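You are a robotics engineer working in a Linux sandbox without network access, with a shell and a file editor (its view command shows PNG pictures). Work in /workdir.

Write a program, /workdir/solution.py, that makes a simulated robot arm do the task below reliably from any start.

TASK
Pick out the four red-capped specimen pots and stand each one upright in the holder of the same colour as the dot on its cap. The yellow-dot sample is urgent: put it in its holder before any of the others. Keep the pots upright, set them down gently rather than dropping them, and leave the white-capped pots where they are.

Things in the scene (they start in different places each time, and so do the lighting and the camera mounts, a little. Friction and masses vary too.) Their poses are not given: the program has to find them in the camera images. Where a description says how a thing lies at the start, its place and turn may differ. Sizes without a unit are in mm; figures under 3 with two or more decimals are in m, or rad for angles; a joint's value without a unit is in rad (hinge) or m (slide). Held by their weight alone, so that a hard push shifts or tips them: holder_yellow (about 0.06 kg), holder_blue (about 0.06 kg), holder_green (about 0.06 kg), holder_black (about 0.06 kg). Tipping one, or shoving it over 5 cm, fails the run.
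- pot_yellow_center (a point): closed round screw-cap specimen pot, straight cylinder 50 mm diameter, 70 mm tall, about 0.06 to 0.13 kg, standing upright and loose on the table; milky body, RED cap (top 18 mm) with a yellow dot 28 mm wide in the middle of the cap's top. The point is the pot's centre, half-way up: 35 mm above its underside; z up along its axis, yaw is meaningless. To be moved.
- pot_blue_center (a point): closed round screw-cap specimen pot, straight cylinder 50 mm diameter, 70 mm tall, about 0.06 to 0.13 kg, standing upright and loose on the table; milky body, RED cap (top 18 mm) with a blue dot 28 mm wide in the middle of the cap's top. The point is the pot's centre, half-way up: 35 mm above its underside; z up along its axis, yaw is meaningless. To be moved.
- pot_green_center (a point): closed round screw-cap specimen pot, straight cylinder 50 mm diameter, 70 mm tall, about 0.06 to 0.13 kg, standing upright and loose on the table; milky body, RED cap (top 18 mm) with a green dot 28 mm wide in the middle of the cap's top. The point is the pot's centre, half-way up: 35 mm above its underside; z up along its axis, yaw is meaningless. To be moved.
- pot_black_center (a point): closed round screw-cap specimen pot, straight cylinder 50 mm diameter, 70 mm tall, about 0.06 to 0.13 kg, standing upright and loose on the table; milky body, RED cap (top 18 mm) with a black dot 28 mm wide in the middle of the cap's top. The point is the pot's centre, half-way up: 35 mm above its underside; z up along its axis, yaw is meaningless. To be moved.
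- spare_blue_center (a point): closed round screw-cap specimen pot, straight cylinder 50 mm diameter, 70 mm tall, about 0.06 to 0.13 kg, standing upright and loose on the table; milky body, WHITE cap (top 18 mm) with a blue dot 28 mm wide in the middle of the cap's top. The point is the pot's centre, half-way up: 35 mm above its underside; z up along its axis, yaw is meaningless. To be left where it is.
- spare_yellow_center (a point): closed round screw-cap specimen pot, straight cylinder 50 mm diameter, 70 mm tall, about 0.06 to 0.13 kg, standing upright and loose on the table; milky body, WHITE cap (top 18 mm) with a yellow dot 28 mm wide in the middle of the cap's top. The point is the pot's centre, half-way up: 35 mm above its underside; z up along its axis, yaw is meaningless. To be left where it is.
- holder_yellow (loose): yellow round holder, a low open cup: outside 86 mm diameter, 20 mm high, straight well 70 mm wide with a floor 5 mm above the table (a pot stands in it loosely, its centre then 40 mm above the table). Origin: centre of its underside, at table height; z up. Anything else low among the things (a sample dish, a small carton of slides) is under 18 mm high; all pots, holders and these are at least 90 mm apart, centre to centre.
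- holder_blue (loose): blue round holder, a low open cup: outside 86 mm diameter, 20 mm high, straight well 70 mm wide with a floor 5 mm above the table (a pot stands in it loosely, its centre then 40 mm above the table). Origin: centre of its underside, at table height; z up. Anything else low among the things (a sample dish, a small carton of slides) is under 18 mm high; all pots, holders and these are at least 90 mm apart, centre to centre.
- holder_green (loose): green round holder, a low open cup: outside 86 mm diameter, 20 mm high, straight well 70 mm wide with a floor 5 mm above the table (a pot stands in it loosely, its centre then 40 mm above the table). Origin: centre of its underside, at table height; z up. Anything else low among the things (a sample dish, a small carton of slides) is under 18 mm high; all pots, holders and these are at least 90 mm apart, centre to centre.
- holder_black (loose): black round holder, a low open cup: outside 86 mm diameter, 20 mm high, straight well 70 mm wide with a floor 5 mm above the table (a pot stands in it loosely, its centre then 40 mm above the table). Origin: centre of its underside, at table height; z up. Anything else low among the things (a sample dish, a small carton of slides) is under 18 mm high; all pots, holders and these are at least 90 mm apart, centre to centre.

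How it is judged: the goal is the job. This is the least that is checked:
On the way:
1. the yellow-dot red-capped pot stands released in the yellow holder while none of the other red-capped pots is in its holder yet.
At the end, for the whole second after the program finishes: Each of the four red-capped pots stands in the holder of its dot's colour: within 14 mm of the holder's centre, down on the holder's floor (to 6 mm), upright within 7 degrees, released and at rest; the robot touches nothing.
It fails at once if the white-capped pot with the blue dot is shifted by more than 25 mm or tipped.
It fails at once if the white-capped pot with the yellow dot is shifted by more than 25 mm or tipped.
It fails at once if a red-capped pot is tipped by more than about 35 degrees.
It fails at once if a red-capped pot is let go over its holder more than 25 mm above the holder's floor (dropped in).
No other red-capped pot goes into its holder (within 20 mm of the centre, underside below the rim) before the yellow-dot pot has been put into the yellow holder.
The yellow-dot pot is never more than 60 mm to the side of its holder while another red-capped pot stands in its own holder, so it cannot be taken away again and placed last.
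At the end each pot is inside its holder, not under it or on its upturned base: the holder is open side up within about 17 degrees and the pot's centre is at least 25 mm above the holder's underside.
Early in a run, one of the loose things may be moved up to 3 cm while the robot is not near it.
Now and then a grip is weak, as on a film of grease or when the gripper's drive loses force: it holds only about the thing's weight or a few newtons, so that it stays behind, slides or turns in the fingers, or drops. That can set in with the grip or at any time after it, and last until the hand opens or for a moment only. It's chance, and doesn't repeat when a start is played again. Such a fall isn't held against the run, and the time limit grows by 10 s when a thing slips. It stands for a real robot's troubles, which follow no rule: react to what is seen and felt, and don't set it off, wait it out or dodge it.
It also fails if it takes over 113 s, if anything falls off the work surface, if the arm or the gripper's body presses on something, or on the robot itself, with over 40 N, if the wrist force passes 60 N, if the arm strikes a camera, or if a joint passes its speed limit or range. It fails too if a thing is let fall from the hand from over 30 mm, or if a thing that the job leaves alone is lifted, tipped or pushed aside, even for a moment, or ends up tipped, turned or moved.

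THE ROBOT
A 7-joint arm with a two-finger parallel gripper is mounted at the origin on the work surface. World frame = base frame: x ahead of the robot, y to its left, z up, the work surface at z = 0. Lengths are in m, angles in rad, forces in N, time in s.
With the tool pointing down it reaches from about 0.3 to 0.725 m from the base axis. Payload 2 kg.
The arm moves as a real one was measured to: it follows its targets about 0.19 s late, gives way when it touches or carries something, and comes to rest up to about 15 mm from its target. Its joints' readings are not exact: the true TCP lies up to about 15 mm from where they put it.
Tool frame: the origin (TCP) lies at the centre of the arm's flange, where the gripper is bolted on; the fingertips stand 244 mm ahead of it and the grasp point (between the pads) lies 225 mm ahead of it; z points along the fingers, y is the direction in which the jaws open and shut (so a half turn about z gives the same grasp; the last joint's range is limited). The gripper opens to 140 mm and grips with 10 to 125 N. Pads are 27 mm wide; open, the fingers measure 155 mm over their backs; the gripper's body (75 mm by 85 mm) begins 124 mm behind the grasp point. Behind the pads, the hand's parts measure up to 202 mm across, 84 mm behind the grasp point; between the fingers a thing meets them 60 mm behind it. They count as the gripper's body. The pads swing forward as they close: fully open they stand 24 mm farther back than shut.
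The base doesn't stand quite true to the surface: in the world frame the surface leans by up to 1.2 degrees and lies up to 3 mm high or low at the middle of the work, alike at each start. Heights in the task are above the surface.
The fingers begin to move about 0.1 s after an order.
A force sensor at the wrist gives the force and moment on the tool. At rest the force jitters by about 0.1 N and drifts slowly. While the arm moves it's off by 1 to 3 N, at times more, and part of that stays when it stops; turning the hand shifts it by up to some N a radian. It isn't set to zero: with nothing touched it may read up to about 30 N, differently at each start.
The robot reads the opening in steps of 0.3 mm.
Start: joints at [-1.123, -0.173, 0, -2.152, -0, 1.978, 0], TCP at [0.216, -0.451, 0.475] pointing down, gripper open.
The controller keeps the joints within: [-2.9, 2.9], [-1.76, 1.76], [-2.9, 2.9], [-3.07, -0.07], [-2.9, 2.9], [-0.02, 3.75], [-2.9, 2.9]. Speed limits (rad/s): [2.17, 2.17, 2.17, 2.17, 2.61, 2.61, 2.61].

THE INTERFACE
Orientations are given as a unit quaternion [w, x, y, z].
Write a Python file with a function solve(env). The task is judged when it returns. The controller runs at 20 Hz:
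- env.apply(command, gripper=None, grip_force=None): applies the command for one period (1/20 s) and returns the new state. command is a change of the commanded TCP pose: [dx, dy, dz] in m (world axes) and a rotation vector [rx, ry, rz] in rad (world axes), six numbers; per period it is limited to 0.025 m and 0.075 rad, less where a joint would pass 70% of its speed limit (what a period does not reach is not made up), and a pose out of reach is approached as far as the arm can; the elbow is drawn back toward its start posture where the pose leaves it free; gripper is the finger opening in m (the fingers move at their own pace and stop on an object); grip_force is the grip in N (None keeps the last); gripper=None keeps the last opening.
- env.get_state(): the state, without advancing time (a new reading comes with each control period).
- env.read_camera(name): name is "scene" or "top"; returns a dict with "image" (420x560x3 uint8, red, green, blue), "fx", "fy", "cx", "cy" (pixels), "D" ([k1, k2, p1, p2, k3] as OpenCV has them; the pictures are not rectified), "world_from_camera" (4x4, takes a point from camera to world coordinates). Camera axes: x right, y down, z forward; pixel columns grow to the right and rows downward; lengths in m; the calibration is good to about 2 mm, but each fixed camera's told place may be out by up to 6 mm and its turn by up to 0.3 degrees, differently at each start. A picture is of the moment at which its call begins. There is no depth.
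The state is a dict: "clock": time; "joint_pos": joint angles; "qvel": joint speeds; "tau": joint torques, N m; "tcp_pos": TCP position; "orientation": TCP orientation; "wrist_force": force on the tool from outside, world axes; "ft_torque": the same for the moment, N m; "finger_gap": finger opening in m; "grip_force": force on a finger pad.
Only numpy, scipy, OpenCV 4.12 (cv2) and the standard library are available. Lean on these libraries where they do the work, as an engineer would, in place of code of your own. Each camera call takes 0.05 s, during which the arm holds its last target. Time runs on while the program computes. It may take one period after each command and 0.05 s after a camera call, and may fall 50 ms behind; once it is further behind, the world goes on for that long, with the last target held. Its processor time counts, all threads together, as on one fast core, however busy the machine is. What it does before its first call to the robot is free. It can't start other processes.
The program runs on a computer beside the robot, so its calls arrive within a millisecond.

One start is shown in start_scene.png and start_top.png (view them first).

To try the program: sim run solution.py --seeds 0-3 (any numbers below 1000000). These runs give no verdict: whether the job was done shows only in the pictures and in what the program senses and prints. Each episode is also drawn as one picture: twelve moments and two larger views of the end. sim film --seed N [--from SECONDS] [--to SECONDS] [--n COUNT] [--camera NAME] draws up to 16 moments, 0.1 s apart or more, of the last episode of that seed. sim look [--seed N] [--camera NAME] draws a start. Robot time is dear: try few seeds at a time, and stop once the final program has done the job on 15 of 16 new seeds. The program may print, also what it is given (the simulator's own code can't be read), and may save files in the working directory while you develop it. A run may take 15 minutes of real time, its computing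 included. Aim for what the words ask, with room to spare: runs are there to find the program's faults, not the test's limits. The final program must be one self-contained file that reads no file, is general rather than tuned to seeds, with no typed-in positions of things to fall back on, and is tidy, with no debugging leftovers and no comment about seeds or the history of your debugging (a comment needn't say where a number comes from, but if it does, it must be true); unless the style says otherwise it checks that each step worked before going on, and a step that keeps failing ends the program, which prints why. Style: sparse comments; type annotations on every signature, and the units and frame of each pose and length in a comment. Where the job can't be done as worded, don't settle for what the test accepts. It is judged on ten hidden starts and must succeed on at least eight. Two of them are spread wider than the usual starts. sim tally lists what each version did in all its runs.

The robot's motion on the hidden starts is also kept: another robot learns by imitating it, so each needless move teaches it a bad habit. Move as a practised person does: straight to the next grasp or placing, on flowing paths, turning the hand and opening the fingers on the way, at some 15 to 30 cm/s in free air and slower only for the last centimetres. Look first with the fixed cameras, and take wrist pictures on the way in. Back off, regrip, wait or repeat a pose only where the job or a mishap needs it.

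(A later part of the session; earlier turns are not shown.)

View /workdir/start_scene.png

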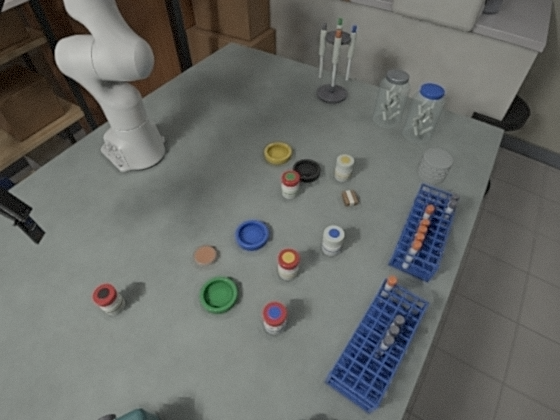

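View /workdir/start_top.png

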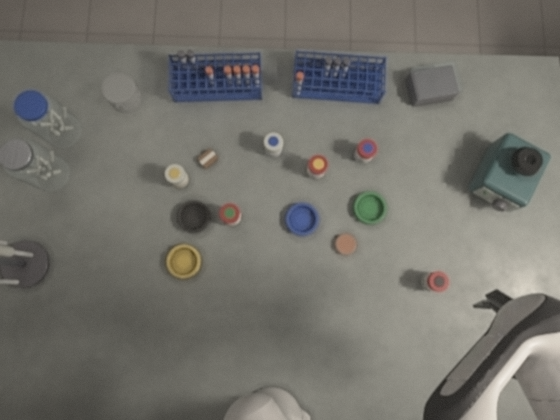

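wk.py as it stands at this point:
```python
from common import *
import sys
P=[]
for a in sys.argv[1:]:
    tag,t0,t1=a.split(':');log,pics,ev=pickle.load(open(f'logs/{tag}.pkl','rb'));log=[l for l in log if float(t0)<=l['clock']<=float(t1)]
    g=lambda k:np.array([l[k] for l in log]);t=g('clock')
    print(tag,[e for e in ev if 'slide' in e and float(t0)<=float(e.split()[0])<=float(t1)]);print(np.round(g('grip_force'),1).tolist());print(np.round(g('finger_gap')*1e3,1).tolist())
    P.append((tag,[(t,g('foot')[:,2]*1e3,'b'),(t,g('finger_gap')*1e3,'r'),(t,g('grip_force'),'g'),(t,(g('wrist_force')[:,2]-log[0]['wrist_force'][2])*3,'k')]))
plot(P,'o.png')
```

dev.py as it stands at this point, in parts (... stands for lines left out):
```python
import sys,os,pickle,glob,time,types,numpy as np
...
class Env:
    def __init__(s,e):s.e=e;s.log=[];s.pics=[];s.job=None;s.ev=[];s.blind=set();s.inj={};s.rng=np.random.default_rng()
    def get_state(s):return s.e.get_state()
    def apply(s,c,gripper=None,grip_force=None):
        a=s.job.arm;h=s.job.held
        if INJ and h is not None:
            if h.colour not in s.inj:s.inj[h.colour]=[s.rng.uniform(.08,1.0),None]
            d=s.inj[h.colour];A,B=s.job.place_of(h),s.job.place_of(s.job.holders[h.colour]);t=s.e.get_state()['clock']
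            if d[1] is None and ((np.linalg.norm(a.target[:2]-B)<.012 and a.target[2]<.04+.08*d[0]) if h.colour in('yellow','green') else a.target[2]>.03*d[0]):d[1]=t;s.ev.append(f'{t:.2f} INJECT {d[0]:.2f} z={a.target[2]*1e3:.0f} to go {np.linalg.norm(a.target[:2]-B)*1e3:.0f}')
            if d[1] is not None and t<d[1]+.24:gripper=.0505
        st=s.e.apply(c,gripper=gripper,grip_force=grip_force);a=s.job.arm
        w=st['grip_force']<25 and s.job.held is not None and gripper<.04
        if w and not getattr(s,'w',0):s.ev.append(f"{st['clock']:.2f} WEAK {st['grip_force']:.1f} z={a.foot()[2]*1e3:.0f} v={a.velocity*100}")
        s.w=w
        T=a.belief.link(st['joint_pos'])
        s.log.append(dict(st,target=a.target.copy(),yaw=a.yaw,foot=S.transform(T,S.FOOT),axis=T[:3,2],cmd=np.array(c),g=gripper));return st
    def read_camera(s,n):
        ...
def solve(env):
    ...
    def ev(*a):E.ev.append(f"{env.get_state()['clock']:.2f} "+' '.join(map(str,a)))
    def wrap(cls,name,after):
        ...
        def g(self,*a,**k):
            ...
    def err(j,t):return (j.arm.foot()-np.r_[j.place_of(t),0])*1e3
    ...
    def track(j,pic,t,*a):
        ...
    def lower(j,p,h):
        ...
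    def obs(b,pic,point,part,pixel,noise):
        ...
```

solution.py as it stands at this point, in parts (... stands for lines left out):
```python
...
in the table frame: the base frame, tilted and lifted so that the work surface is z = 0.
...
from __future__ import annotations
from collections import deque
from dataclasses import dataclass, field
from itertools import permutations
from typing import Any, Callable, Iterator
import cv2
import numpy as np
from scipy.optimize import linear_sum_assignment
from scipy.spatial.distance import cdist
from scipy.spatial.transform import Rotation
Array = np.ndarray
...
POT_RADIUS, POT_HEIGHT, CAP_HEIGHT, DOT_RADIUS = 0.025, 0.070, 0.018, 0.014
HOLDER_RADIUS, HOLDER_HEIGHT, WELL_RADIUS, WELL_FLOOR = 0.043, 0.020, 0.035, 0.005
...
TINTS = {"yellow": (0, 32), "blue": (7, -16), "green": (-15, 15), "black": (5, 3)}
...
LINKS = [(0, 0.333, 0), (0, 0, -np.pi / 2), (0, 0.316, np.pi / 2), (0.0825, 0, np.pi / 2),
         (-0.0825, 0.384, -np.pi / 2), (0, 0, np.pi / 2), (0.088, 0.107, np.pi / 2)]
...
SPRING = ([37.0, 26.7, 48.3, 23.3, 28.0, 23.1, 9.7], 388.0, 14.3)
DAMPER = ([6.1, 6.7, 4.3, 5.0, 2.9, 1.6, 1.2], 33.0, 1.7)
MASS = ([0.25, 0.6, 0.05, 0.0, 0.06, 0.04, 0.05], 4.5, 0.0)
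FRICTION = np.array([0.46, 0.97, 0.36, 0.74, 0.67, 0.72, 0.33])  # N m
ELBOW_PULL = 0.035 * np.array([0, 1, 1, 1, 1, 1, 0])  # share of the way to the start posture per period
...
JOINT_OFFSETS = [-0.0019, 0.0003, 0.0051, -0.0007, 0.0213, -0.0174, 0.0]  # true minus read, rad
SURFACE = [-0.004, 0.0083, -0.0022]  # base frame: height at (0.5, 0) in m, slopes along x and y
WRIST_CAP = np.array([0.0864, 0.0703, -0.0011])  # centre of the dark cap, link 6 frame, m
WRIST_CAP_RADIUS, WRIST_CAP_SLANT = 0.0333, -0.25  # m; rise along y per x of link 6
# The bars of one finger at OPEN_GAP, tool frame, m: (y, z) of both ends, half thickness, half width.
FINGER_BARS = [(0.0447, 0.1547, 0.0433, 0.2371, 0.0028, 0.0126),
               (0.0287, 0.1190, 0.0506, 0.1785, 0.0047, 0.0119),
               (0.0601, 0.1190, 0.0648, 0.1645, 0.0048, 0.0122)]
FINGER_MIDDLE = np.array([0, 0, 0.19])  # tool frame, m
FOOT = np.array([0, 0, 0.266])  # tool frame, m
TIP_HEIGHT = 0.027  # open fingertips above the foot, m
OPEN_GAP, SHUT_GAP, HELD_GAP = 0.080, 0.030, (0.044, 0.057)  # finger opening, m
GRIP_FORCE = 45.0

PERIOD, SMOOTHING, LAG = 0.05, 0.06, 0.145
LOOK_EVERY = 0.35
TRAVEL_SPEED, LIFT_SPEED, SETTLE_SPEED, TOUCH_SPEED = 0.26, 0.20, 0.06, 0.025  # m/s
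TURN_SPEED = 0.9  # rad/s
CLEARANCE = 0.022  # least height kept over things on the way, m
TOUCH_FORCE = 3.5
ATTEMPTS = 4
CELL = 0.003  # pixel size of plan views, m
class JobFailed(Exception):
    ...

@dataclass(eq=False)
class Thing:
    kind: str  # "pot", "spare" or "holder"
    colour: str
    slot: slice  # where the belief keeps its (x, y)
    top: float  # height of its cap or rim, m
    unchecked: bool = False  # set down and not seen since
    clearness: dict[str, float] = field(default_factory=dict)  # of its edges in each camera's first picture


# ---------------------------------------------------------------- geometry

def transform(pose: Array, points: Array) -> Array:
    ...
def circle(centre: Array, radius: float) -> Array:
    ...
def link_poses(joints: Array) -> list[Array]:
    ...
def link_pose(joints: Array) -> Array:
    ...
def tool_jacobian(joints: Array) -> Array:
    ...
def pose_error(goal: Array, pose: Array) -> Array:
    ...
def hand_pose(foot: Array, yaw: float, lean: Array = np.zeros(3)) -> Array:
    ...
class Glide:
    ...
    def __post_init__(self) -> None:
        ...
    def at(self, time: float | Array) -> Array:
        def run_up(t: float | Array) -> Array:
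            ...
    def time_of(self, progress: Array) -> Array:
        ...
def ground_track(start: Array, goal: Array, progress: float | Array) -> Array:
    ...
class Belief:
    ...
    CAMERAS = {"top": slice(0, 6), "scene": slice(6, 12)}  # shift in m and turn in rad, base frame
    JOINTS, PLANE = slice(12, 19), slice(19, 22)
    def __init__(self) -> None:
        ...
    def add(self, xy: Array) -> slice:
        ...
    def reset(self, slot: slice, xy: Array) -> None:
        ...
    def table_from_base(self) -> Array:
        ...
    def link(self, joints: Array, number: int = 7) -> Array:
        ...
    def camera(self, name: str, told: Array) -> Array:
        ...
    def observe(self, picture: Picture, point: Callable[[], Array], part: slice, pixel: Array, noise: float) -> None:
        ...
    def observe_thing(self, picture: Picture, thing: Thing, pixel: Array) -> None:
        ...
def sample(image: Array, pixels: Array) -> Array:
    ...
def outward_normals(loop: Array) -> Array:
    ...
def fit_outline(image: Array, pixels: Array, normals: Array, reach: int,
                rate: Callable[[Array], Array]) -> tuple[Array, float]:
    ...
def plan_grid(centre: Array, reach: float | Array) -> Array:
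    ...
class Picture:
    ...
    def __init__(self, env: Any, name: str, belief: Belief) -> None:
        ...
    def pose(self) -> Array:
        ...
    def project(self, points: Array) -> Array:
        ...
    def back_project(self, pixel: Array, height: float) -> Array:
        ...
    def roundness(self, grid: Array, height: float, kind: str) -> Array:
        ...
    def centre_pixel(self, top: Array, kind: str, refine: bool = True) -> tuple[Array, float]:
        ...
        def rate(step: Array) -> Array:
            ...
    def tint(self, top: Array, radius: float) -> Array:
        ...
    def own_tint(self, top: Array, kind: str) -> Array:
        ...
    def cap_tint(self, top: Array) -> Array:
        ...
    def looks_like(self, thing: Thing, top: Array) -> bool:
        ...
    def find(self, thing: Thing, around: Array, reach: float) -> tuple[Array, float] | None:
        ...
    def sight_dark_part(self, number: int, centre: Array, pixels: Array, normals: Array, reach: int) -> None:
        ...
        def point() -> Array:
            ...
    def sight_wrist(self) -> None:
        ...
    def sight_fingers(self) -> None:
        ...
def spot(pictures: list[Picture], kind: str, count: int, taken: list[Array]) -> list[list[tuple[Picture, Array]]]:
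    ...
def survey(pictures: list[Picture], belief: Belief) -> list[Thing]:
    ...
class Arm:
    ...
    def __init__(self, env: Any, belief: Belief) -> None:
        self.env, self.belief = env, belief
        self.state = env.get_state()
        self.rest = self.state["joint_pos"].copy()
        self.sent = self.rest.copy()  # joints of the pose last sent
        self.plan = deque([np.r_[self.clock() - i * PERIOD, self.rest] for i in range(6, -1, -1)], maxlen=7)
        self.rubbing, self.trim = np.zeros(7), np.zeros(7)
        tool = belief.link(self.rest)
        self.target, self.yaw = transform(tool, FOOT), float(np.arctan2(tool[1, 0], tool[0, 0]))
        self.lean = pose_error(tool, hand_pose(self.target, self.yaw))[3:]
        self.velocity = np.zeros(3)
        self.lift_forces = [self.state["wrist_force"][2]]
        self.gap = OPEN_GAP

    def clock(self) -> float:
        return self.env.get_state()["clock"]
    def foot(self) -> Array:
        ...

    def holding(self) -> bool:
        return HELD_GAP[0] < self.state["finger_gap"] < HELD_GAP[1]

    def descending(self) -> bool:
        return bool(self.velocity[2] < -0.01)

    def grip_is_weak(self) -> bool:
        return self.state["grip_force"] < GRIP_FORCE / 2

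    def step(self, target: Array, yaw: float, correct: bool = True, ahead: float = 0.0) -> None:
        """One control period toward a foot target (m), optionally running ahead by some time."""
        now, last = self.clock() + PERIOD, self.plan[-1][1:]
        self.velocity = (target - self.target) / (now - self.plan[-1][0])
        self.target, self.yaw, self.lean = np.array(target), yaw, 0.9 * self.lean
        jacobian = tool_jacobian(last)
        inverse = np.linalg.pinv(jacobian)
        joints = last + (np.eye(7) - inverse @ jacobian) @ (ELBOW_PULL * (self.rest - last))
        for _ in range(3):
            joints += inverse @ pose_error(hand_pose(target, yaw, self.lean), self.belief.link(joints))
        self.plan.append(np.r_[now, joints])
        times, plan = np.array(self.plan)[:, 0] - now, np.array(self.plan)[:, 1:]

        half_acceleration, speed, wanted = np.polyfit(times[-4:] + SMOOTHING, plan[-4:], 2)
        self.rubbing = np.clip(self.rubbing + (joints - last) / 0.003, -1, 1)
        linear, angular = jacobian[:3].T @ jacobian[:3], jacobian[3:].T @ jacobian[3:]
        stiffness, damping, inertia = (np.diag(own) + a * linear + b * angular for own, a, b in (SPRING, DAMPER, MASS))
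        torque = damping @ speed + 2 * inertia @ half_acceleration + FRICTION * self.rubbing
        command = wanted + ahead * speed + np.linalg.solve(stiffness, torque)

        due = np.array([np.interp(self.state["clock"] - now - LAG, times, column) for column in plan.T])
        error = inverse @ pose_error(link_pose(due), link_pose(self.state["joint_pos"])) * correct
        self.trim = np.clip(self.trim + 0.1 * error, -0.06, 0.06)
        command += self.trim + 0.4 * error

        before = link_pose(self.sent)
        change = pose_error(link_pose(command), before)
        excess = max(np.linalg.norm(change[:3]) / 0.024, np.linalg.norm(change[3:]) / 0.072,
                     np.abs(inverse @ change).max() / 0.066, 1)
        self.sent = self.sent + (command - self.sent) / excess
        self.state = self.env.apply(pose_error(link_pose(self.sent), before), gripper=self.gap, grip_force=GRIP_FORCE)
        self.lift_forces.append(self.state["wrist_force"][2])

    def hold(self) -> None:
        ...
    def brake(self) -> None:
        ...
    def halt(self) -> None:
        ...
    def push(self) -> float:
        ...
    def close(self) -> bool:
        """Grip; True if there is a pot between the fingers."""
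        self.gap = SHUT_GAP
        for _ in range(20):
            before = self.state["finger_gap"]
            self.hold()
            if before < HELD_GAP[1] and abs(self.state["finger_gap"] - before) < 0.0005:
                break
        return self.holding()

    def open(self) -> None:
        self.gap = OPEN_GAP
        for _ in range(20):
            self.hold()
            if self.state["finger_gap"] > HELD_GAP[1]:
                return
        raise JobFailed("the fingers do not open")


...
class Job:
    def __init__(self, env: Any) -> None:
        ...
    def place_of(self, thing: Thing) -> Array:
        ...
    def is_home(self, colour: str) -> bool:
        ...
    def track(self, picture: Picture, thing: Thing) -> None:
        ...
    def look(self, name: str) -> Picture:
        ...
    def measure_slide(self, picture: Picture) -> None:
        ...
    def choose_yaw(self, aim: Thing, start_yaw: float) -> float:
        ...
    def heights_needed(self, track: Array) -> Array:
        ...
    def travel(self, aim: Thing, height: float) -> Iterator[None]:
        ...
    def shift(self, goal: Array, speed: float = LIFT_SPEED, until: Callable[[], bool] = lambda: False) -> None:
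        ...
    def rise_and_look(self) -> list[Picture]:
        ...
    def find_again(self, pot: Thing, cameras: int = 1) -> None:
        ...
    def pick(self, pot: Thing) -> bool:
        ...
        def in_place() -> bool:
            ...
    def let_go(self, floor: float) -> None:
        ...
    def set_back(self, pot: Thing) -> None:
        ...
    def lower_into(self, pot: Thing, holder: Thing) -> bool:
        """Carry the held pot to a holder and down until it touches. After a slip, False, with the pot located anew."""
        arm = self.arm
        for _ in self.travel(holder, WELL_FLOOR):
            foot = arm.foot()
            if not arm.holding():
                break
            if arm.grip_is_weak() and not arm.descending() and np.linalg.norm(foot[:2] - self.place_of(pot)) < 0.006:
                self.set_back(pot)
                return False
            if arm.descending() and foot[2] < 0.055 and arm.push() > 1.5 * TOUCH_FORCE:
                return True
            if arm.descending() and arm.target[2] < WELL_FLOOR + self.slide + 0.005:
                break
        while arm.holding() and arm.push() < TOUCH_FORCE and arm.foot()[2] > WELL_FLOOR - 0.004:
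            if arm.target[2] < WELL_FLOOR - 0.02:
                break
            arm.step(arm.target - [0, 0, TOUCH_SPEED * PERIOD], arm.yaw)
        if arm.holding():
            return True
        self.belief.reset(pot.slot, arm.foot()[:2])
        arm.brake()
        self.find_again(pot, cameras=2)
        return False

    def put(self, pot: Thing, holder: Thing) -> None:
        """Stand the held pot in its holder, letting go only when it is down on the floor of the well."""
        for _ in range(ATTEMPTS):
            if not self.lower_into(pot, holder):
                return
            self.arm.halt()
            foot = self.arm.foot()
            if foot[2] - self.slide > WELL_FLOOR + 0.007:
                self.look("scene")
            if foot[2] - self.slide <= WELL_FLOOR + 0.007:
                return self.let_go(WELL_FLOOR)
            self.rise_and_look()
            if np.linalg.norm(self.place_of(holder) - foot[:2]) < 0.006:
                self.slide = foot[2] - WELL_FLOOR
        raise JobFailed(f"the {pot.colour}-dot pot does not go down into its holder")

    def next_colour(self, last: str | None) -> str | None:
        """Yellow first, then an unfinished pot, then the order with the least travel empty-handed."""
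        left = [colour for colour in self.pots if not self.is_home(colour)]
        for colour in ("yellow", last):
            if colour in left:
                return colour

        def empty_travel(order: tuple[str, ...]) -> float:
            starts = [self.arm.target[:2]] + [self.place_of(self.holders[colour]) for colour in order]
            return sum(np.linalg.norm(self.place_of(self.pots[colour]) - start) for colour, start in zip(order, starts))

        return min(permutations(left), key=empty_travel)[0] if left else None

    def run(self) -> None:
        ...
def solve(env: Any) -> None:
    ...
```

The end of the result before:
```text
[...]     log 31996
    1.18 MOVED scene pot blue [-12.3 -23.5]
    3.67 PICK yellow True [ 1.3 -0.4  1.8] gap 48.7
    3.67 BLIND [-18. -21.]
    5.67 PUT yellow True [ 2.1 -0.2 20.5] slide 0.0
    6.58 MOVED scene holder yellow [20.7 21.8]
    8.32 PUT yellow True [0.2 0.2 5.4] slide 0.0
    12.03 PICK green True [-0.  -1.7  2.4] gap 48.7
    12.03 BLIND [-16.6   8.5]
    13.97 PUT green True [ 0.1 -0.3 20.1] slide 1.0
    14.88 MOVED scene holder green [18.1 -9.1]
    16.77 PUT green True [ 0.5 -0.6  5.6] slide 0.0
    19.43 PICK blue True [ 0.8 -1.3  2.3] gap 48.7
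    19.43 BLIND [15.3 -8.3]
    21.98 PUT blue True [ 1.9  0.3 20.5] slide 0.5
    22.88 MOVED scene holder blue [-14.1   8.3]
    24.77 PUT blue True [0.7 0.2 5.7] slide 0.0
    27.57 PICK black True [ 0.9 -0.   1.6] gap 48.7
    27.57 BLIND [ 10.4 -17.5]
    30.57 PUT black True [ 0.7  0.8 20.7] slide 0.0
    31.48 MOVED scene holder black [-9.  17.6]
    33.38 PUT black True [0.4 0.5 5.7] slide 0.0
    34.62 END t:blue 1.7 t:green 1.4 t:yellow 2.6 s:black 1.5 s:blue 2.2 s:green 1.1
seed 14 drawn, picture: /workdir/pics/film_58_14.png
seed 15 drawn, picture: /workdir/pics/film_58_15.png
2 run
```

```bash
cd /workdir; python3 wk.py 26250:5.4:9 26250:10.9:12.5 26251:16.2:17.5 26251:26.7:30 | grep slide; cp o.png o2.png; sim film --seed 12 --from 11.1 --to 12.2 --n 12
```

View /workdir/o2.png

View /workdir/pics/part_12_0.png

```text
26250 ['5.62   slide 0.0 None', '6.08 PUT yellow True [ 2.4 -0.9 25.9] slide 0.0', '6.12   slide 12.0 None', '7.03   slide 14.0 None', '7.47   slide 14.5 None', '7.88   slide 14.5 None', '8.72 PUT yellow True [ 1.3  0.1 26.3] slide 14.5']
26251 ['26.77   slide 0.5 None', '27.12 PUT green True [ 2.2 -1.8 54.2] slide 0.5', '27.17   slide 0.5 None', '27.87   slide 0.5 None']
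picture: /workdir/pics/part_1_12.png
```

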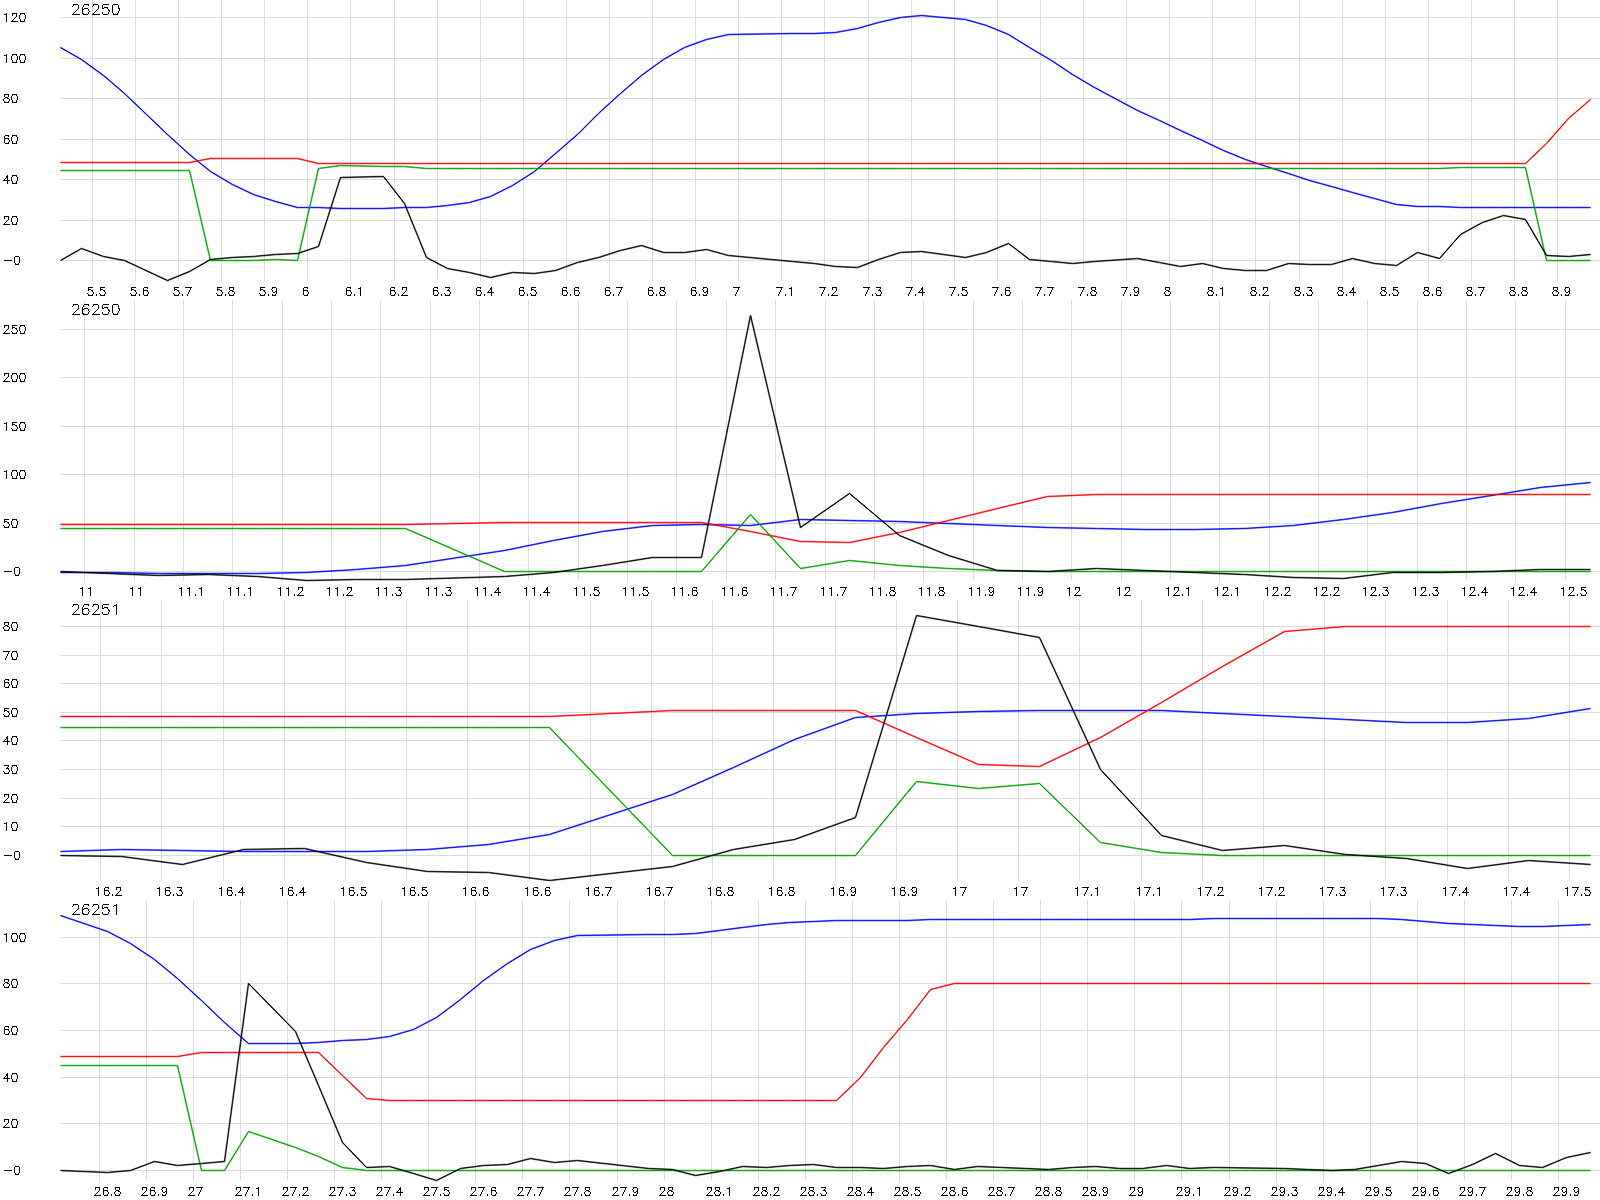

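```text
The path /workdir/pics/part_12_0.png does not exist. Please provide a valid path.
```

```bash
cd /workdir; python3 - <<'E'
s=open('solution.py').read()
def rep(a,b):
    global s
    assert a in s,a
    s=s.replace(a,b)
rep("0.080, 0.030, (0.044, 0.057)","0.080, 0.042, (0.045, 0.057)")
a=s.index("    def put(self");b=s.index("    def next_colour")
s=s[:a]+'''    def put(self, pot: Thing, holder: Thing) -> None:
        """Stand the held pot in its holder. An early touch means the rim, unless the pot hangs low in the fingers."""
        over_well = False
        for _ in range(ATTEMPTS):
            if not self.lower_into(pot, holder):
                return
            self.arm.halt()
            foot = self.arm.foot()
            if foot[2] - self.slide < WELL_FLOOR + 0.007 or self.arm.grip_failed or over_well:
                return self.let_go(WELL_FLOOR)
            holder.unchecked = True
            self.rise_and_look()
            over_well = not holder.unchecked and np.linalg.norm(self.place_of(holder) - foot[:2]) < 0.006
        raise JobFailed(f"the {pot.colour}-dot pot does not go down into its holder")

'''+s[b:]
rep("  # set down and not seen since","  # its place has yet to be confirmed by a camera")
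rep('''    def grip_is_weak(self) -> bool:
        return self.state["grip_force"] < GRIP_FORCE / 2

''','')
rep("arm.grip_is_weak()","arm.grip_failed")
rep('''        self.lift_forces.append(self.state["wrist_force"][2])
''','''        self.lift_forces.append(self.state["wrist_force"][2])
        self.grip_failed |= self.state["grip_force"] < GRIP_FORCE / 2
''')
rep('''        self.gap = OPEN_GAP

    def clock''','''        self.gap = OPEN_GAP
        self.grip_failed = False  # has the grip gone weak since the fingers closed?

    def clock''')
rep("        return self.holding()\n","        self.grip_failed = False\n        return self.holding()\n")
rep("foot[2] < 0.055","foot[2] < 0.06")
open('solution.py','w').write(s)
E
sed -i 's/gripper<.04$/gripper<.045/' dev.py; cat solution.py
```

```text
"""Stand the four red-capped specimen pots in the holders of their dots' colours, yellow first.

Lengths are in m, angles in rad, forces in N, times in s. Unless a comment says otherwise, places are
in the table frame: the base frame, tilted and lifted so that the work surface is z = 0.
The hand is steered by its "foot", the point where the underside of a held pot has its centre.
"""
from __future__ import annotations

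from collections import deque
from dataclasses import dataclass, field
from itertools import permutations
from typing import Any, Callable, Iterator

import cv2
import numpy as np
from scipy.optimize import linear_sum_assignment
from scipy.spatial.distance import cdist
from scipy.spatial.transform import Rotation

Array = np.ndarray
cv2.setNumThreads(1)

# Sizes of the things, m.
POT_RADIUS, POT_HEIGHT, CAP_HEIGHT, DOT_RADIUS = 0.025, 0.070, 0.018, 0.014
HOLDER_RADIUS, HOLDER_HEIGHT, WELL_RADIUS, WELL_FLOOR = 0.043, 0.020, 0.035, 0.005
# Typical Lab (a, b) of dots and holders.
TINTS = {"yellow": (0, 32), "blue": (7, -16), "green": (-15, 15), "black": (5, 3)}

# Arm links as modified Denavit-Hartenberg (a in m, d in m, alpha in rad).
LINKS = [(0, 0.333, 0), (0, 0, -np.pi / 2), (0, 0.316, np.pi / 2), (0.0825, 0, np.pi / 2),
         (-0.0825, 0.384, -np.pi / 2), (0, 0, np.pi / 2), (0.088, 0.107, np.pi / 2)]
# The arm's response, fitted to recorded motion, SI units: (per joint, TCP linear, TCP angular).
SPRING = ([37.0, 26.7, 48.3, 23.3, 28.0, 23.1, 9.7], 388.0, 14.3)
DAMPER = ([6.1, 6.7, 4.3, 5.0, 2.9, 1.6, 1.2], 33.0, 1.7)
MASS = ([0.25, 0.6, 0.05, 0.0, 0.06, 0.04, 0.05], 4.5, 0.0)
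FRICTION = np.array([0.46, 0.97, 0.36, 0.74, 0.67, 0.72, 0.33])  # N m
ELBOW_PULL = 0.035 * np.array([0, 1, 1, 1, 1, 1, 0])  # share of the way to the start posture per period
# Calibration of the cell from camera pictures; only first guesses, refined during each run.
JOINT_OFFSETS = [-0.0019, 0.0003, 0.0051, -0.0007, 0.0213, -0.0174, 0.0]  # true minus read, rad
SURFACE = [-0.004, 0.0083, -0.0022]  # base frame: height at (0.5, 0) in m, slopes along x and y
WRIST_CAP = np.array([0.0864, 0.0703, -0.0011])  # centre of the dark cap, link 6 frame, m
WRIST_CAP_RADIUS, WRIST_CAP_SLANT = 0.0333, -0.25  # m; rise along y per x of link 6
# The bars of one finger at OPEN_GAP, tool frame, m: (y, z) of both ends, half thickness, half width.
FINGER_BARS = [(0.0447, 0.1547, 0.0433, 0.2371, 0.0028, 0.0126),
               (0.0287, 0.1190, 0.0506, 0.1785, 0.0047, 0.0119),
               (0.0601, 0.1190, 0.0648, 0.1645, 0.0048, 0.0122)]
FINGER_MIDDLE = np.array([0, 0, 0.19])  # tool frame, m
FOOT = np.array([0, 0, 0.266])  # tool frame, m
TIP_HEIGHT = 0.027  # open fingertips above the foot, m
OPEN_GAP, SHUT_GAP, HELD_GAP = 0.080, 0.042, (0.045, 0.057)  # finger opening, m
GRIP_FORCE = 45.0

PERIOD, SMOOTHING, LAG = 0.05, 0.06, 0.145
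LOOK_EVERY = 0.35
TRAVEL_SPEED, LIFT_SPEED, SETTLE_SPEED, TOUCH_SPEED = 0.26, 0.20, 0.06, 0.025  # m/s
TURN_SPEED = 0.9  # rad/s
CLEARANCE = 0.022  # least height kept over things on the way, m
TOUCH_FORCE = 3.5
ATTEMPTS = 4
CELL = 0.003  # pixel size of plan views, m


class JobFailed(Exception):
    """The job cannot be carried on."""


@dataclass(eq=False)
class Thing:
    kind: str  # "pot", "spare" or "holder"
    colour: str
    slot: slice  # where the belief keeps its (x, y)
    top: float  # height of its cap or rim, m
    unchecked: bool = False  # its place has yet to be confirmed by a camera
    clearness: dict[str, float] = field(default_factory=dict)  # of its edges in each camera's first picture


# ---------------------------------------------------------------- geometry

def transform(pose: Array, points: Array) -> Array:
    """Apply a 4x4 pose to points, m."""
    return points @ pose[:3, :3].T + pose[:3, 3]


def circle(centre: Array, radius: float) -> Array:
    """Points of a level circle; centre and radius in m."""
    angle = np.linspace(0, 2 * np.pi, 32, endpoint=False)
    return centre + radius * np.c_[np.cos(angle), np.sin(angle), np.zeros(32)]


def link_poses(joints: Array) -> list[Array]:
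    """Base-frame poses (4x4, m) of the links after the given joints."""
    poses = [np.eye(4)]
    for (a, d, alpha), angle in zip(LINKS, joints):
        ca, sa, c, s = np.cos(alpha), np.sin(alpha), np.cos(angle), np.sin(angle)
        poses.append(poses[-1] @ [[c, -s, 0, a], [s * ca, c * ca, -sa, -sa * d], [s * sa, c * sa, ca, ca * d],
                                  [0, 0, 0, 1]])
    return poses[1:]


def link_pose(joints: Array) -> Array:
    return link_poses(joints)[-1]


def tool_jacobian(joints: Array) -> Array:
    """TCP shift (m) and turn (rad) per joint angle, base frame."""
    poses = np.array(link_poses(joints))
    axes, origins = poses[:, :3, 2], poses[:, :3, 3]
    return np.c_[np.cross(axes, origins[-1] - origins), axes].T


def pose_error(goal: Array, pose: Array) -> Array:
    """Shift (m) and rotation vector (rad) that take a 4x4 pose to a goal, in the frame of both."""
    return np.r_[goal[:3, 3] - pose[:3, 3], Rotation.from_matrix(goal[:3, :3] @ pose[:3, :3].T).as_rotvec()]


def hand_pose(foot: Array, yaw: float, lean: Array = np.zeros(3)) -> Array:
    """Tool pose (4x4, m) with the foot at a point (m), pointing down but for the rotation vector lean."""
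    pose = np.eye(4)
    pose[:3, :3] = (Rotation.from_rotvec(lean) * Rotation.from_euler("xz", [np.pi, yaw])).as_matrix()
    pose[:3, 3] = foot - pose[:3, :3] @ FOOT
    return pose


@dataclass
class Glide:
    """Smooth progress from 0 to 1: speed up, cruise, slow down. Times in s."""
    cruise: float
    ramp: float

    def __post_init__(self) -> None:
        self.cruise = max(self.cruise, 0.6 * self.ramp)
        self.duration = self.cruise + self.ramp

    def at(self, time: float | Array) -> Array:
        def run_up(t: float | Array) -> Array:
            u = np.clip(t / self.ramp, 0, 1)
            return self.ramp * (u ** 3 - u ** 4 / 2) + np.maximum(t - self.ramp, 0)
        return (run_up(time) - run_up(time - self.cruise)) / self.cruise

    def time_of(self, progress: Array) -> Array:
        times = np.linspace(0, self.duration, 60)
        return np.interp(progress, self.at(times), times)


def ground_track(start: Array, goal: Array, progress: float | Array) -> Array:
    """The straight line between two (x, y) in m, bowed outward where it would pass too near the base."""
    share = np.asarray(progress)[..., None]
    line = start + np.linspace(0, 1, 21)[:, None] * (goal - start)
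    nearest = line[np.linalg.norm(line, axis=1).argmin()]
    least = min(0.33, np.linalg.norm(start), np.linalg.norm(goal))
    bow = nearest * max(least / np.linalg.norm(nearest) - 1, 0)
    return start + share * (goal - start) + 4 * share * (1 - share) * bow


# ---------------------------------------------------------------- belief

class Belief:
    """Extended Kalman filter over the cameras' mounting errors, the arm's calibration and the things' places."""
    CAMERAS = {"top": slice(0, 6), "scene": slice(6, 12)}  # shift in m and turn in rad, base frame
    JOINTS, PLANE = slice(12, 19), slice(19, 22)

    def __init__(self) -> None:
        self.mean = np.r_[np.zeros(12), JOINT_OFFSETS, SURFACE]
        spread = np.r_[([0.003] * 3 + [0.0025] * 3) * 2, [0.002] * 4, [0.004] * 3, 0.0015, 0.002, 0.002]
        self.cov = np.diag(spread ** 2)

    def add(self, xy: Array) -> slice:
        """Start tracking a place, m."""
        slot = slice(len(self.mean), len(self.mean) + 2)
        self.mean, self.cov = np.r_[self.mean, xy], np.pad(self.cov, (0, 2))
        self.reset(slot, xy)
        return slot

    def reset(self, slot: slice, xy: Array) -> None:
        """Forget what was known of a place and take a rough new one, m."""
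        self.mean[slot] = xy
        self.cov[slot, :] = self.cov[:, slot] = 0
        self.cov[slot, slot] = np.eye(2) * 0.02 ** 2

    def table_from_base(self) -> Array:
        height, slope_x, slope_y = self.mean[self.PLANE]
        pose = np.eye(4)
        pose[:3, :3] = cv2.Rodrigues(np.array([-slope_y, slope_x, 0]))[0]
        pose[2, 3] = 0.5 * slope_x - height
        return pose

    def link(self, joints: Array, number: int = 7) -> Array:
        """True pose (4x4, m) of an arm link for the joint readings; link 7 is the tool."""
        return self.table_from_base() @ link_pose((joints + self.mean[self.JOINTS])[:number])

    def camera(self, name: str, told: Array) -> Array:
        """True pose (4x4, m) of a camera, given its told pose in the base frame."""
        error, pose = self.mean[self.CAMERAS[name]], told.copy()
        pose[:3, :3] = cv2.Rodrigues(error[3:])[0] @ told[:3, :3]
        pose[:3, 3] += error[:3]
        return self.table_from_base() @ pose

    def observe(self, picture: Picture, point: Callable[[], Array], part: slice, pixel: Array, noise: float) -> None:
        """Take in that point(), which depends on the given part of the belief, was seen at a pixel."""
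        expected = picture.project(point())
        jacobian = np.zeros((2, len(self.mean)))
        for i in np.r_[self.CAMERAS[picture.name], self.PLANE, part]:
            self.mean[i] += 1e-5
            jacobian[:, i] = (picture.project(point()) - expected) / 1e-5
            self.mean[i] -= 1e-5
        surprise = pixel - expected
        weight = np.linalg.inv(jacobian @ self.cov @ jacobian.T + noise ** 2 * np.eye(2))
        if surprise @ weight @ surprise < 25:
            gain = self.cov @ jacobian.T @ weight
            self.mean += gain @ surprise
            self.cov -= gain @ jacobian @ self.cov

    def observe_thing(self, picture: Picture, thing: Thing, pixel: Array) -> None:
        noise = 1.0 if thing.kind == "spare" else 0.25
        self.observe(picture, lambda: np.r_[self.mean[thing.slot], thing.top], thing.slot, pixel, noise)


# ---------------------------------------------------------------- vision

def sample(image: Array, pixels: Array) -> Array:
    """Interpolate an image at a 2-D array of pixels."""
    return cv2.remap(image, np.float32(pixels), None, cv2.INTER_LINEAR, borderMode=cv2.BORDER_REPLICATE)


def outward_normals(loop: Array) -> Array:
    tangent = np.roll(loop, -1, axis=0) - np.roll(loop, 1, axis=0)
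    normal = np.c_[tangent[:, 1], -tangent[:, 0]] / np.linalg.norm(tangent, axis=1, keepdims=True)
    return normal * np.sign(np.sum((loop - loop.mean(axis=0)) * normal))


def fit_outline(image: Array, pixels: Array, normals: Array, reach: int,
                rate: Callable[[Array], Array]) -> tuple[Array, float]:
    """Best shift of an outline in pixels, and its rating; rate() judges the image's steps across the outline."""
    shift = np.zeros(2)
    for steps in (np.arange(-reach, reach + 1), np.linspace(-1, 1, 11) * (1 if reach else 0.4)):
        shifts = shift + np.dstack(np.meshgrid(steps, steps)).reshape(-1, 2)
        tried = pixels + shifts[:, None]
        rating = rate(sample(image, tried + 0.75 * normals) - sample(image, tried - 0.75 * normals)).mean(axis=1)
        shift = shifts[rating.argmax()]
    return np.average(shifts, axis=0, weights=np.maximum(rating - 0.97 * rating.max(), 1e-9)), float(rating.max())


def plan_grid(centre: Array, reach: float | Array) -> Array:
    """(x, y) in m of each pixel of a plan view that reaches so far (m) from its centre."""
    nx, ny = (np.broadcast_to(reach, 2) / CELL).astype(int)
    return centre + CELL * np.moveaxis(np.mgrid[-nx:nx + 1, -ny:ny + 1], 0, -1)


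class Picture:
    """A rectified camera picture with the robot's state at that moment."""

    def __init__(self, env: Any, name: str, belief: Belief) -> None:
        state = env.get_state()
        shot = env.read_camera(name)
        self.name, self.belief, self.told_pose = name, belief, shot["world_from_camera"]
        self.joints, self.gap = state["joint_pos"], state["finger_gap"]
        self.matrix = np.array([[shot["fx"], 0, shot["cx"]], [0, shot["fy"], shot["cy"]], [0, 0, 1]])
        image = cv2.undistort(shot["image"], self.matrix, np.asarray(shot["D"], float))
        self.lab = cv2.cvtColor(image, cv2.COLOR_RGB2Lab) - np.float32([0, 128, 128])
        self.brightness = np.log(np.maximum.reduce(cv2.split(image)) + np.float32(15))

    def pose(self) -> Array:
        """The camera's pose, 4x4, m."""
        return self.belief.camera(self.name, self.told_pose)

    def project(self, points: Array) -> Array:
        """Pixels of points given in m."""
        pose = self.pose()
        rays = (points - pose[:3, 3]) @ (pose[:3, :3] @ self.matrix.T)
        return rays[..., :2] / rays[..., 2:]

    def back_project(self, pixel: Array, height: float) -> Array:
        """The point (m) at a height (m) that a pixel shows."""
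        pose = self.pose()
        ray = pose[:3, :3] @ np.linalg.solve(self.matrix, np.r_[pixel, 1])
        return pose[:3, 3] + ray * (height - pose[2, 3]) / ray[2]

    def roundness(self, grid: Array, height: float, kind: str) -> Array:
        """How well (0 to 1) the two circles of a cap or rim at a height (m) fit around each place of the grid."""
        radii, faint = ((WELL_RADIUS, HOLDER_RADIUS), 2) if kind == "holder" else ((DOT_RADIUS, POT_RADIUS), 4)
        plan = sample(self.lab, self.project(np.dstack([grid, np.full(grid.shape[:2], height)])))
        gx, gy = cv2.Sobel(plan, -1, 0, 1, scale=1 / 8), cv2.Sobel(plan, -1, 1, 0, scale=1 / 8)
        xx, yy, xy = (np.einsum("ijk,ijk->ij", a, b) for a, b in ((gx, gx), (gy, gy), (gx, gy)))
        energy = xx + yy + faint ** 2
        offsets = plan_grid(np.zeros(2), radii[1] + CELL)
        rings = [abs(np.linalg.norm(offsets, axis=-1) - radius) <= 0.7 * CELL for radius in radii]
        weight = sum(ring / ring.sum() for ring in rings) / 2
        angle = 2 * np.arctan2(offsets[..., 1], offsets[..., 0])
        return (cv2.filter2D((xx - yy) / energy, -1, weight * np.cos(angle))
                + cv2.filter2D(2 * xy / energy, -1, weight * np.sin(angle)))

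    def centre_pixel(self, top: Array, kind: str, refine: bool = True) -> tuple[Array, float]:
        """Pixel of the centre of a cap or rim that lies close to top (m), and how clearly its edges show there."""
        holder = kind == "holder"
        small, large, depth = (WELL_RADIUS, HOLDER_RADIUS, HOLDER_HEIGHT) if holder else (DOT_RADIUS, POT_RADIUS, CAP_HEIGHT)
        inner, outer, lower = map(self.project, (circle(top, small), circle(top, large), circle(top - [0, 0, depth], large)))
        normals = np.r_[outward_normals(inner), outward_normals(outer)]
        near_side = outward_normals(outer) @ (lower - outer).mean(axis=0) > 0
        outer = np.where(near_side[:, None], lower, outer)
        scale = np.float32([0.04, 0.067, 0.067] if holder else [0.01, 0.05, 0.035])

        def rate(step: Array) -> Array:
            edge = np.tanh(np.linalg.norm(step * scale, axis=-1))
            if kind != "spare":  # outward, a rim grows brighter and a cap redder
                edge[:, :len(inner)] *= step[:, :len(inner), 0 if holder else 1] > 0
< truncated lines 306-536 >
...f)
        self.viewpoint = pictures[1].pose()[:2, 3]  # (x, y) of the scene camera, m
        self.pots = {thing.colour: thing for thing in self.things if thing.kind == "pot"}
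        self.holders = {thing.colour: thing for thing in self.things if thing.kind == "holder"}
        self.arm = Arm(env, self.belief)
        self.looked = dict.fromkeys(Belief.CAMERAS, 0.0)  # clock at each camera's last picture
        self.changes = 0  # how often a thing was found moved
        self.held: Thing | None = None
        self.slide = 0.0  # how far the held pot has slid down in the fingers, m

    def place_of(self, thing: Thing) -> Array:
        """(x, y), m."""
        return self.belief.mean[thing.slot].copy()

    def is_home(self, colour: str) -> bool:
        return bool(np.linalg.norm(self.place_of(self.pots[colour]) - self.place_of(self.holders[colour])) < 0.013)

    def track(self, picture: Picture, thing: Thing) -> None:
        """Look for a thing near its last place, and follow it if it has clearly moved."""
        top = np.r_[self.place_of(thing), thing.top]
        sighting = picture.find(thing, top, 0.04)
        if sighting is None:
            return
        pixel, clearness = sighting
        xy = picture.back_project(pixel, thing.top)[:2]
        if np.linalg.norm(xy - top[:2]) > 0.003 and picture.centre_pixel(top, thing.kind, False)[1] < 0.8 * clearness:
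            if clearness < (0.83 if thing.kind == "holder" else 0.7) * thing.clearness.get(picture.name, 0.6):
                return
            self.changes += 1
            self.belief.reset(thing.slot, xy)
            self.belief.observe_thing(picture, thing, pixel)
        thing.unchecked = False

    def look(self, name: str) -> Picture:
        """Take a picture and bring the arm's calibration, the held pot and the other things up to date."""
        self.looked[name] = self.arm.clock()
        picture = Picture(self.env, name, self.belief)
        if name == "top":
            picture.sight_wrist()
        elif self.held:
            self.measure_slide(picture)
        else:
            picture.sight_fingers()
        for thing in self.things:
            filled = thing.kind == "holder" and self.is_home(thing.colour)
            if thing is not self.held and not (filled and name == "scene"):
                self.track(picture, thing)
        return picture

    def measure_slide(self, picture: Picture) -> None:
        tool = self.belief.link(picture.joints)
        slides = np.arange(-0.006, 0.046, 0.0005)
        caps = transform(tool, FOOT + np.outer(slides - POT_HEIGHT, [0, 0, 1]))
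        sighting = picture.find(self.held, transform(tool, FOOT + [0, 0, self.slide - POT_HEIGHT]), 0.05)
        if sighting:
            miss = np.linalg.norm(picture.project(caps) - sighting[0], axis=1)
            if miss.min() < 2.5:
                self.slide = max(float(slides[miss.argmin()]), 0.0)

    def choose_yaw(self, aim: Thing, start_yaw: float) -> float:
        """Hand yaw at a thing: little turning, fingers clear of other pots, and the camera seeing between them."""
        place = self.place_of(aim)
        to_camera = self.viewpoint - place
        facing = np.arctan2(to_camera[1], to_camera[0])
        yaws = facing + np.linspace(-np.pi / 2, np.pi / 2, 61)
        cost = 0.5 * abs(yaws - start_yaw) + 2 * np.maximum(abs(yaws - facing) - 0.4, 0)
        cost += 100 * (abs(np.arctan2(place[1], place[0]) - yaws) > 2.5)
        backs = (OPEN_GAP / 2 + 0.008) * np.c_[np.sin(yaws), -np.cos(yaws)]
        for other in self.things:
            if other.kind != "holder" and other not in (aim, self.held):
                room = np.linalg.norm(place + [backs, -backs] - self.place_of(other), axis=-1).min(axis=0) - POT_RADIUS
                cost += 100 * np.maximum(0.03 - room, 0)
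        return float(yaws[cost.argmin()])

    def heights_needed(self, track: Array) -> Array:
        """Least foot height (m) at each (x, y) of a track, m."""
        from_start, to_goal = (np.linalg.norm(track - track[end], axis=1) for end in (0, -1))
        needed = np.full(len(track), HOLDER_HEIGHT + CLEARANCE)
        for other in self.things:
            if other.kind != "holder" and other is not self.held:
                near = np.linalg.norm(track - self.place_of(other), axis=1) < 0.085
                needed = np.maximum(needed, near * (other.top + CLEARANCE - (0 if self.held else TIP_HEIGHT + 0.01)))
        return needed * (np.minimum(from_start, to_goal) > 0.003)

    def travel(self, aim: Thing, height: float) -> Iterator[None]:
        """One flowing move up, across and down to a foot height (m) at a thing; yields after each period."""
        arm = self.arm
        start, start_yaw, goal = arm.target, arm.yaw, self.place_of(aim)
        yaw = best_yaw = self.choose_yaw(aim, start_yaw)
        shares = np.linspace(0, 1, 201)
        needed = self.heights_needed(ground_track(start[:2], goal, shares))
        cruise = max(needed.max(), HOLDER_HEIGHT + CLEARANCE) + 0.02
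        slow = 0.02 if self.held else 0.0  # the last stretch, into the well, m
        drop = cruise - height - slow
        across = Glide(max(np.linalg.norm(goal - start[:2]) / TRAVEL_SPEED, abs(yaw - start_yaw) / TURN_SPEED,
                           (start[2] - cruise) / LIFT_SPEED), 0.55)
        up = Glide((cruise - start[2]) / LIFT_SPEED, 0.4) if cruise > start[2] else across
        down, last = Glide(drop / LIFT_SPEED, 0.45), Glide(slow / SETTLE_SPEED, 0.3)
        passing = across.time_of(shares)
        rising, falling = needed > start[2], needed > height
        set_off = np.max(up.time_of((needed[rising] - start[2]) / (cruise - start[2])) - passing[rising], initial=0)
        sink_at = set_off + np.max(passing[falling] - down.time_of((cruise - needed[falling]) / drop),
                                   initial=across.duration - down.duration / 2)
        sinking = down.duration + (last.cruise if slow else 0)
        began, time, sag = arm.clock(), 0.0, 0.0
        while time < sink_at + sinking:
            elapsed = arm.clock() + PERIOD - began - time
            drift = self.place_of(aim) - goal
            goal = goal + drift * min(0.5, 0.005 / (np.linalg.norm(drift) + 1e-9))
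            yaw += np.clip(0.4 * (best_yaw - yaw), -0.03, 0.03)
            if time > sink_at and (np.linalg.norm(drift) > 0.005 or abs(best_yaw - yaw) > 0.2):
                sink_at += elapsed
            time += elapsed
            sag += np.clip(0.3 * (self.slide - sag), -0.004, 0.004)
            share = across.at(time - set_off)
            z = (start[2] + (cruise - start[2]) * up.at(time) + sag - drop * down.at(time - sink_at)
                 - slow * last.at(time - sink_at - down.duration + last.ramp))
            camera = None
            if z > 0.03 + sag and began + time > max(self.looked.values()) + LOOK_EVERY:
                arriving = time > sink_at - LOOK_EVERY
                camera = "top" if not arriving and began + time > self.looked["top"] + 2 * LOOK_EVERY else "scene"
            arm.step(np.r_[ground_track(start[:2], goal, share), z], start_yaw + (yaw - start_yaw) * share,
                     ahead=PERIOD / 2 if camera else 0.0)
            yield
            if camera:
                changes = self.changes
                self.look(camera)
                if self.changes > changes and time < sink_at:
                    best_yaw = self.choose_yaw(aim, yaw)

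    def shift(self, goal: Array, speed: float = LIFT_SPEED, until: Callable[[], bool] = lambda: False) -> None:
        """Move the foot straight to a point (m), or until told to stop."""
        start, began = self.arm.target, self.arm.clock()
        glide = Glide(np.linalg.norm(goal - start) / speed, 0.35)
        while (time := self.arm.clock() - began) < glide.duration:
            self.arm.step(start + (goal - start) * glide.at(time + PERIOD), self.arm.yaw)
            if until():
                return self.arm.halt()

    def rise_and_look(self) -> list[Picture]:
        self.shift(np.r_[self.arm.target[:2], max(self.arm.target[2], 0.1 + self.slide)])
        self.arm.hold()
        return [self.look(name) for name in ("scene", "top")]

    def find_again(self, pot: Thing, cameras: int = 1) -> None:
        """Find a pot near its last place in so many cameras, drawing the arm out of their view if need be."""
        self.held, self.slide = None, 0.0
        self.arm.open()
        aside = Rotation.from_euler("z", -np.copysign(0.35, self.arm.target[1]))
        sightings: dict[str, tuple[Picture, Array]] = {}
        for attempt in range(3):
            if attempt:
                self.shift(aside.apply(self.arm.target))
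            for picture in self.rise_and_look():
                if sighting := picture.find(pot, np.r_[self.place_of(pot), pot.top], 0.15):
                    sightings[picture.name] = picture, sighting[0]
            if len(sightings) >= cameras:
                break
        places = np.array([picture.back_project(pixel, POT_HEIGHT + WELL_FLOOR / 2)[:2]
                           for picture, pixel in sightings.values()])
        if not sightings or np.linalg.norm(places[0] - places[-1]) > 0.008:
            raise JobFailed(f"the {pot.colour}-dot pot has fallen over or is out of sight")
        in_well = any(np.linalg.norm(places[0] - self.place_of(holder)) < 0.02 for holder in self.holders.values())
        pot.top, pot.unchecked = POT_HEIGHT + in_well * WELL_FLOOR, False
        self.belief.reset(pot.slot, places[0])
        for picture, pixel in sightings.values():
            self.belief.observe_thing(picture, pot, pixel)

    def pick(self, pot: Thing) -> bool:
        """Go to a pot and grip it."""
        arm, floor = self.arm, pot.top - POT_HEIGHT

        def in_place() -> bool:
            return bool(np.linalg.norm(arm.foot()[:2] - self.place_of(pot)) < 0.004 and arm.target[2] < floor + 0.004)

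        if not in_place():
            for _ in self.travel(pot, floor):
                if arm.descending() and arm.gap == OPEN_GAP and arm.target[2] < 0.06 and arm.push() > 2 * TOUCH_FORCE:
                    arm.halt()
                    self.find_again(pot)
                    return False
                if pot.colour != "yellow" and not self.is_home("yellow"):
                    arm.brake()
                    return False
                if in_place():
                    arm.gap = SHUT_GAP
            for _ in range(15):
                if in_place():
                    break
                arm.step(arm.target, arm.yaw)
        if not arm.close():
            self.find_again(pot)
            return False
        self.held = pot
        return True

    def let_go(self, floor: float) -> None:
        """Release the held pot, which stands on a floor of this height (m)."""
        pot = self.held
        self.belief.reset(pot.slot, self.arm.foot()[:2])
        self.arm.open()
        self.held, self.slide, pot.top, pot.unchecked = None, 0.0, floor + POT_HEIGHT, True

    def set_back(self, pot: Thing) -> None:
        """Return a pot that slips as it is lifted to where it stood, to be gripped afresh."""
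        arm, floor = self.arm, pot.top - POT_HEIGHT
        arm.halt()
        self.shift(np.r_[self.place_of(pot), floor], LIFT_SPEED / 2,
                   until=lambda: not arm.holding() or arm.push() > 1.5 * TOUCH_FORCE)
        if not arm.holding():
            return self.find_again(pot)
        self.let_go(floor)
        self.look("scene")

    def lower_into(self, pot: Thing, holder: Thing) -> bool:
        """Carry the held pot to a holder and down until it touches. After a slip, False, with the pot located anew."""
        arm = self.arm
        for _ in self.travel(holder, WELL_FLOOR):
            foot = arm.foot()
            if not arm.holding():
                break
            if arm.grip_failed and not arm.descending() and np.linalg.norm(foot[:2] - self.place_of(pot)) < 0.006:
                self.set_back(pot)
                return False
            if arm.descending() and foot[2] < 0.06 and arm.push() > 1.5 * TOUCH_FORCE:
                return True
            if arm.descending() and arm.target[2] < WELL_FLOOR + self.slide + 0.005:
                break
        while arm.holding() and arm.push() < TOUCH_FORCE and arm.foot()[2] > WELL_FLOOR - 0.004:
            if arm.target[2] < WELL_FLOOR - 0.02:
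                break
            arm.step(arm.target - [0, 0, TOUCH_SPEED * PERIOD], arm.yaw)
        if arm.holding():
            return True
        self.belief.reset(pot.slot, arm.foot()[:2])
        arm.brake()
        self.find_again(pot, cameras=2)
        return False

    def put(self, pot: Thing, holder: Thing) -> None:
        """Stand the held pot in its holder. An early touch means the rim, unless the pot hangs low in the fingers."""
        over_well = False
        for _ in range(ATTEMPTS):
            if not self.lower_into(pot, holder):
                return
            self.arm.halt()
            foot = self.arm.foot()
            if foot[2] - self.slide < WELL_FLOOR + 0.007 or self.arm.grip_failed or over_well:
                return self.let_go(WELL_FLOOR)
            holder.unchecked = True
            self.rise_and_look()
            over_well = not holder.unchecked and np.linalg.norm(self.place_of(holder) - foot[:2]) < 0.006
        raise JobFailed(f"the {pot.colour}-dot pot does not go down into its holder")

    def next_colour(self, last: str | None) -> str | None:
        """Yellow first, then an unfinished pot, then the order with the least travel empty-handed."""
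        left = [colour for colour in self.pots if not self.is_home(colour)]
        for colour in ("yellow", last):
            if colour in left:
                return colour

        def empty_travel(order: tuple[str, ...]) -> float:
            starts = [self.arm.target[:2]] + [self.place_of(self.holders[colour]) for colour in order]
            return sum(np.linalg.norm(self.place_of(self.pots[colour]) - start) for colour, start in zip(order, starts))

        return min(permutations(left), key=empty_travel)[0] if left else None

    def run(self) -> None:
        tries, colour = dict.fromkeys(self.pots, 0), None
        while colour := self.next_colour(colour):
            tries[colour] += 1
            if tries[colour] > ATTEMPTS:
                raise JobFailed(f"the {colour}-dot pot could not be placed in {ATTEMPTS} tries")
            if self.pick(self.pots[colour]):
                self.put(self.pots[colour], self.holders[colour])
            if all(map(self.is_home, self.pots)):
                self.rise_and_look()
                for pot in self.pots.values():
                    if pot.unchecked:
                        self.find_again(pot)


def solve(env: Any) -> None:
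    try:
        Job(env).run()
        print("All four pots stand in their holders.")
    except JobFailed as reason:
        print(f"Stopped: {reason}.")
```

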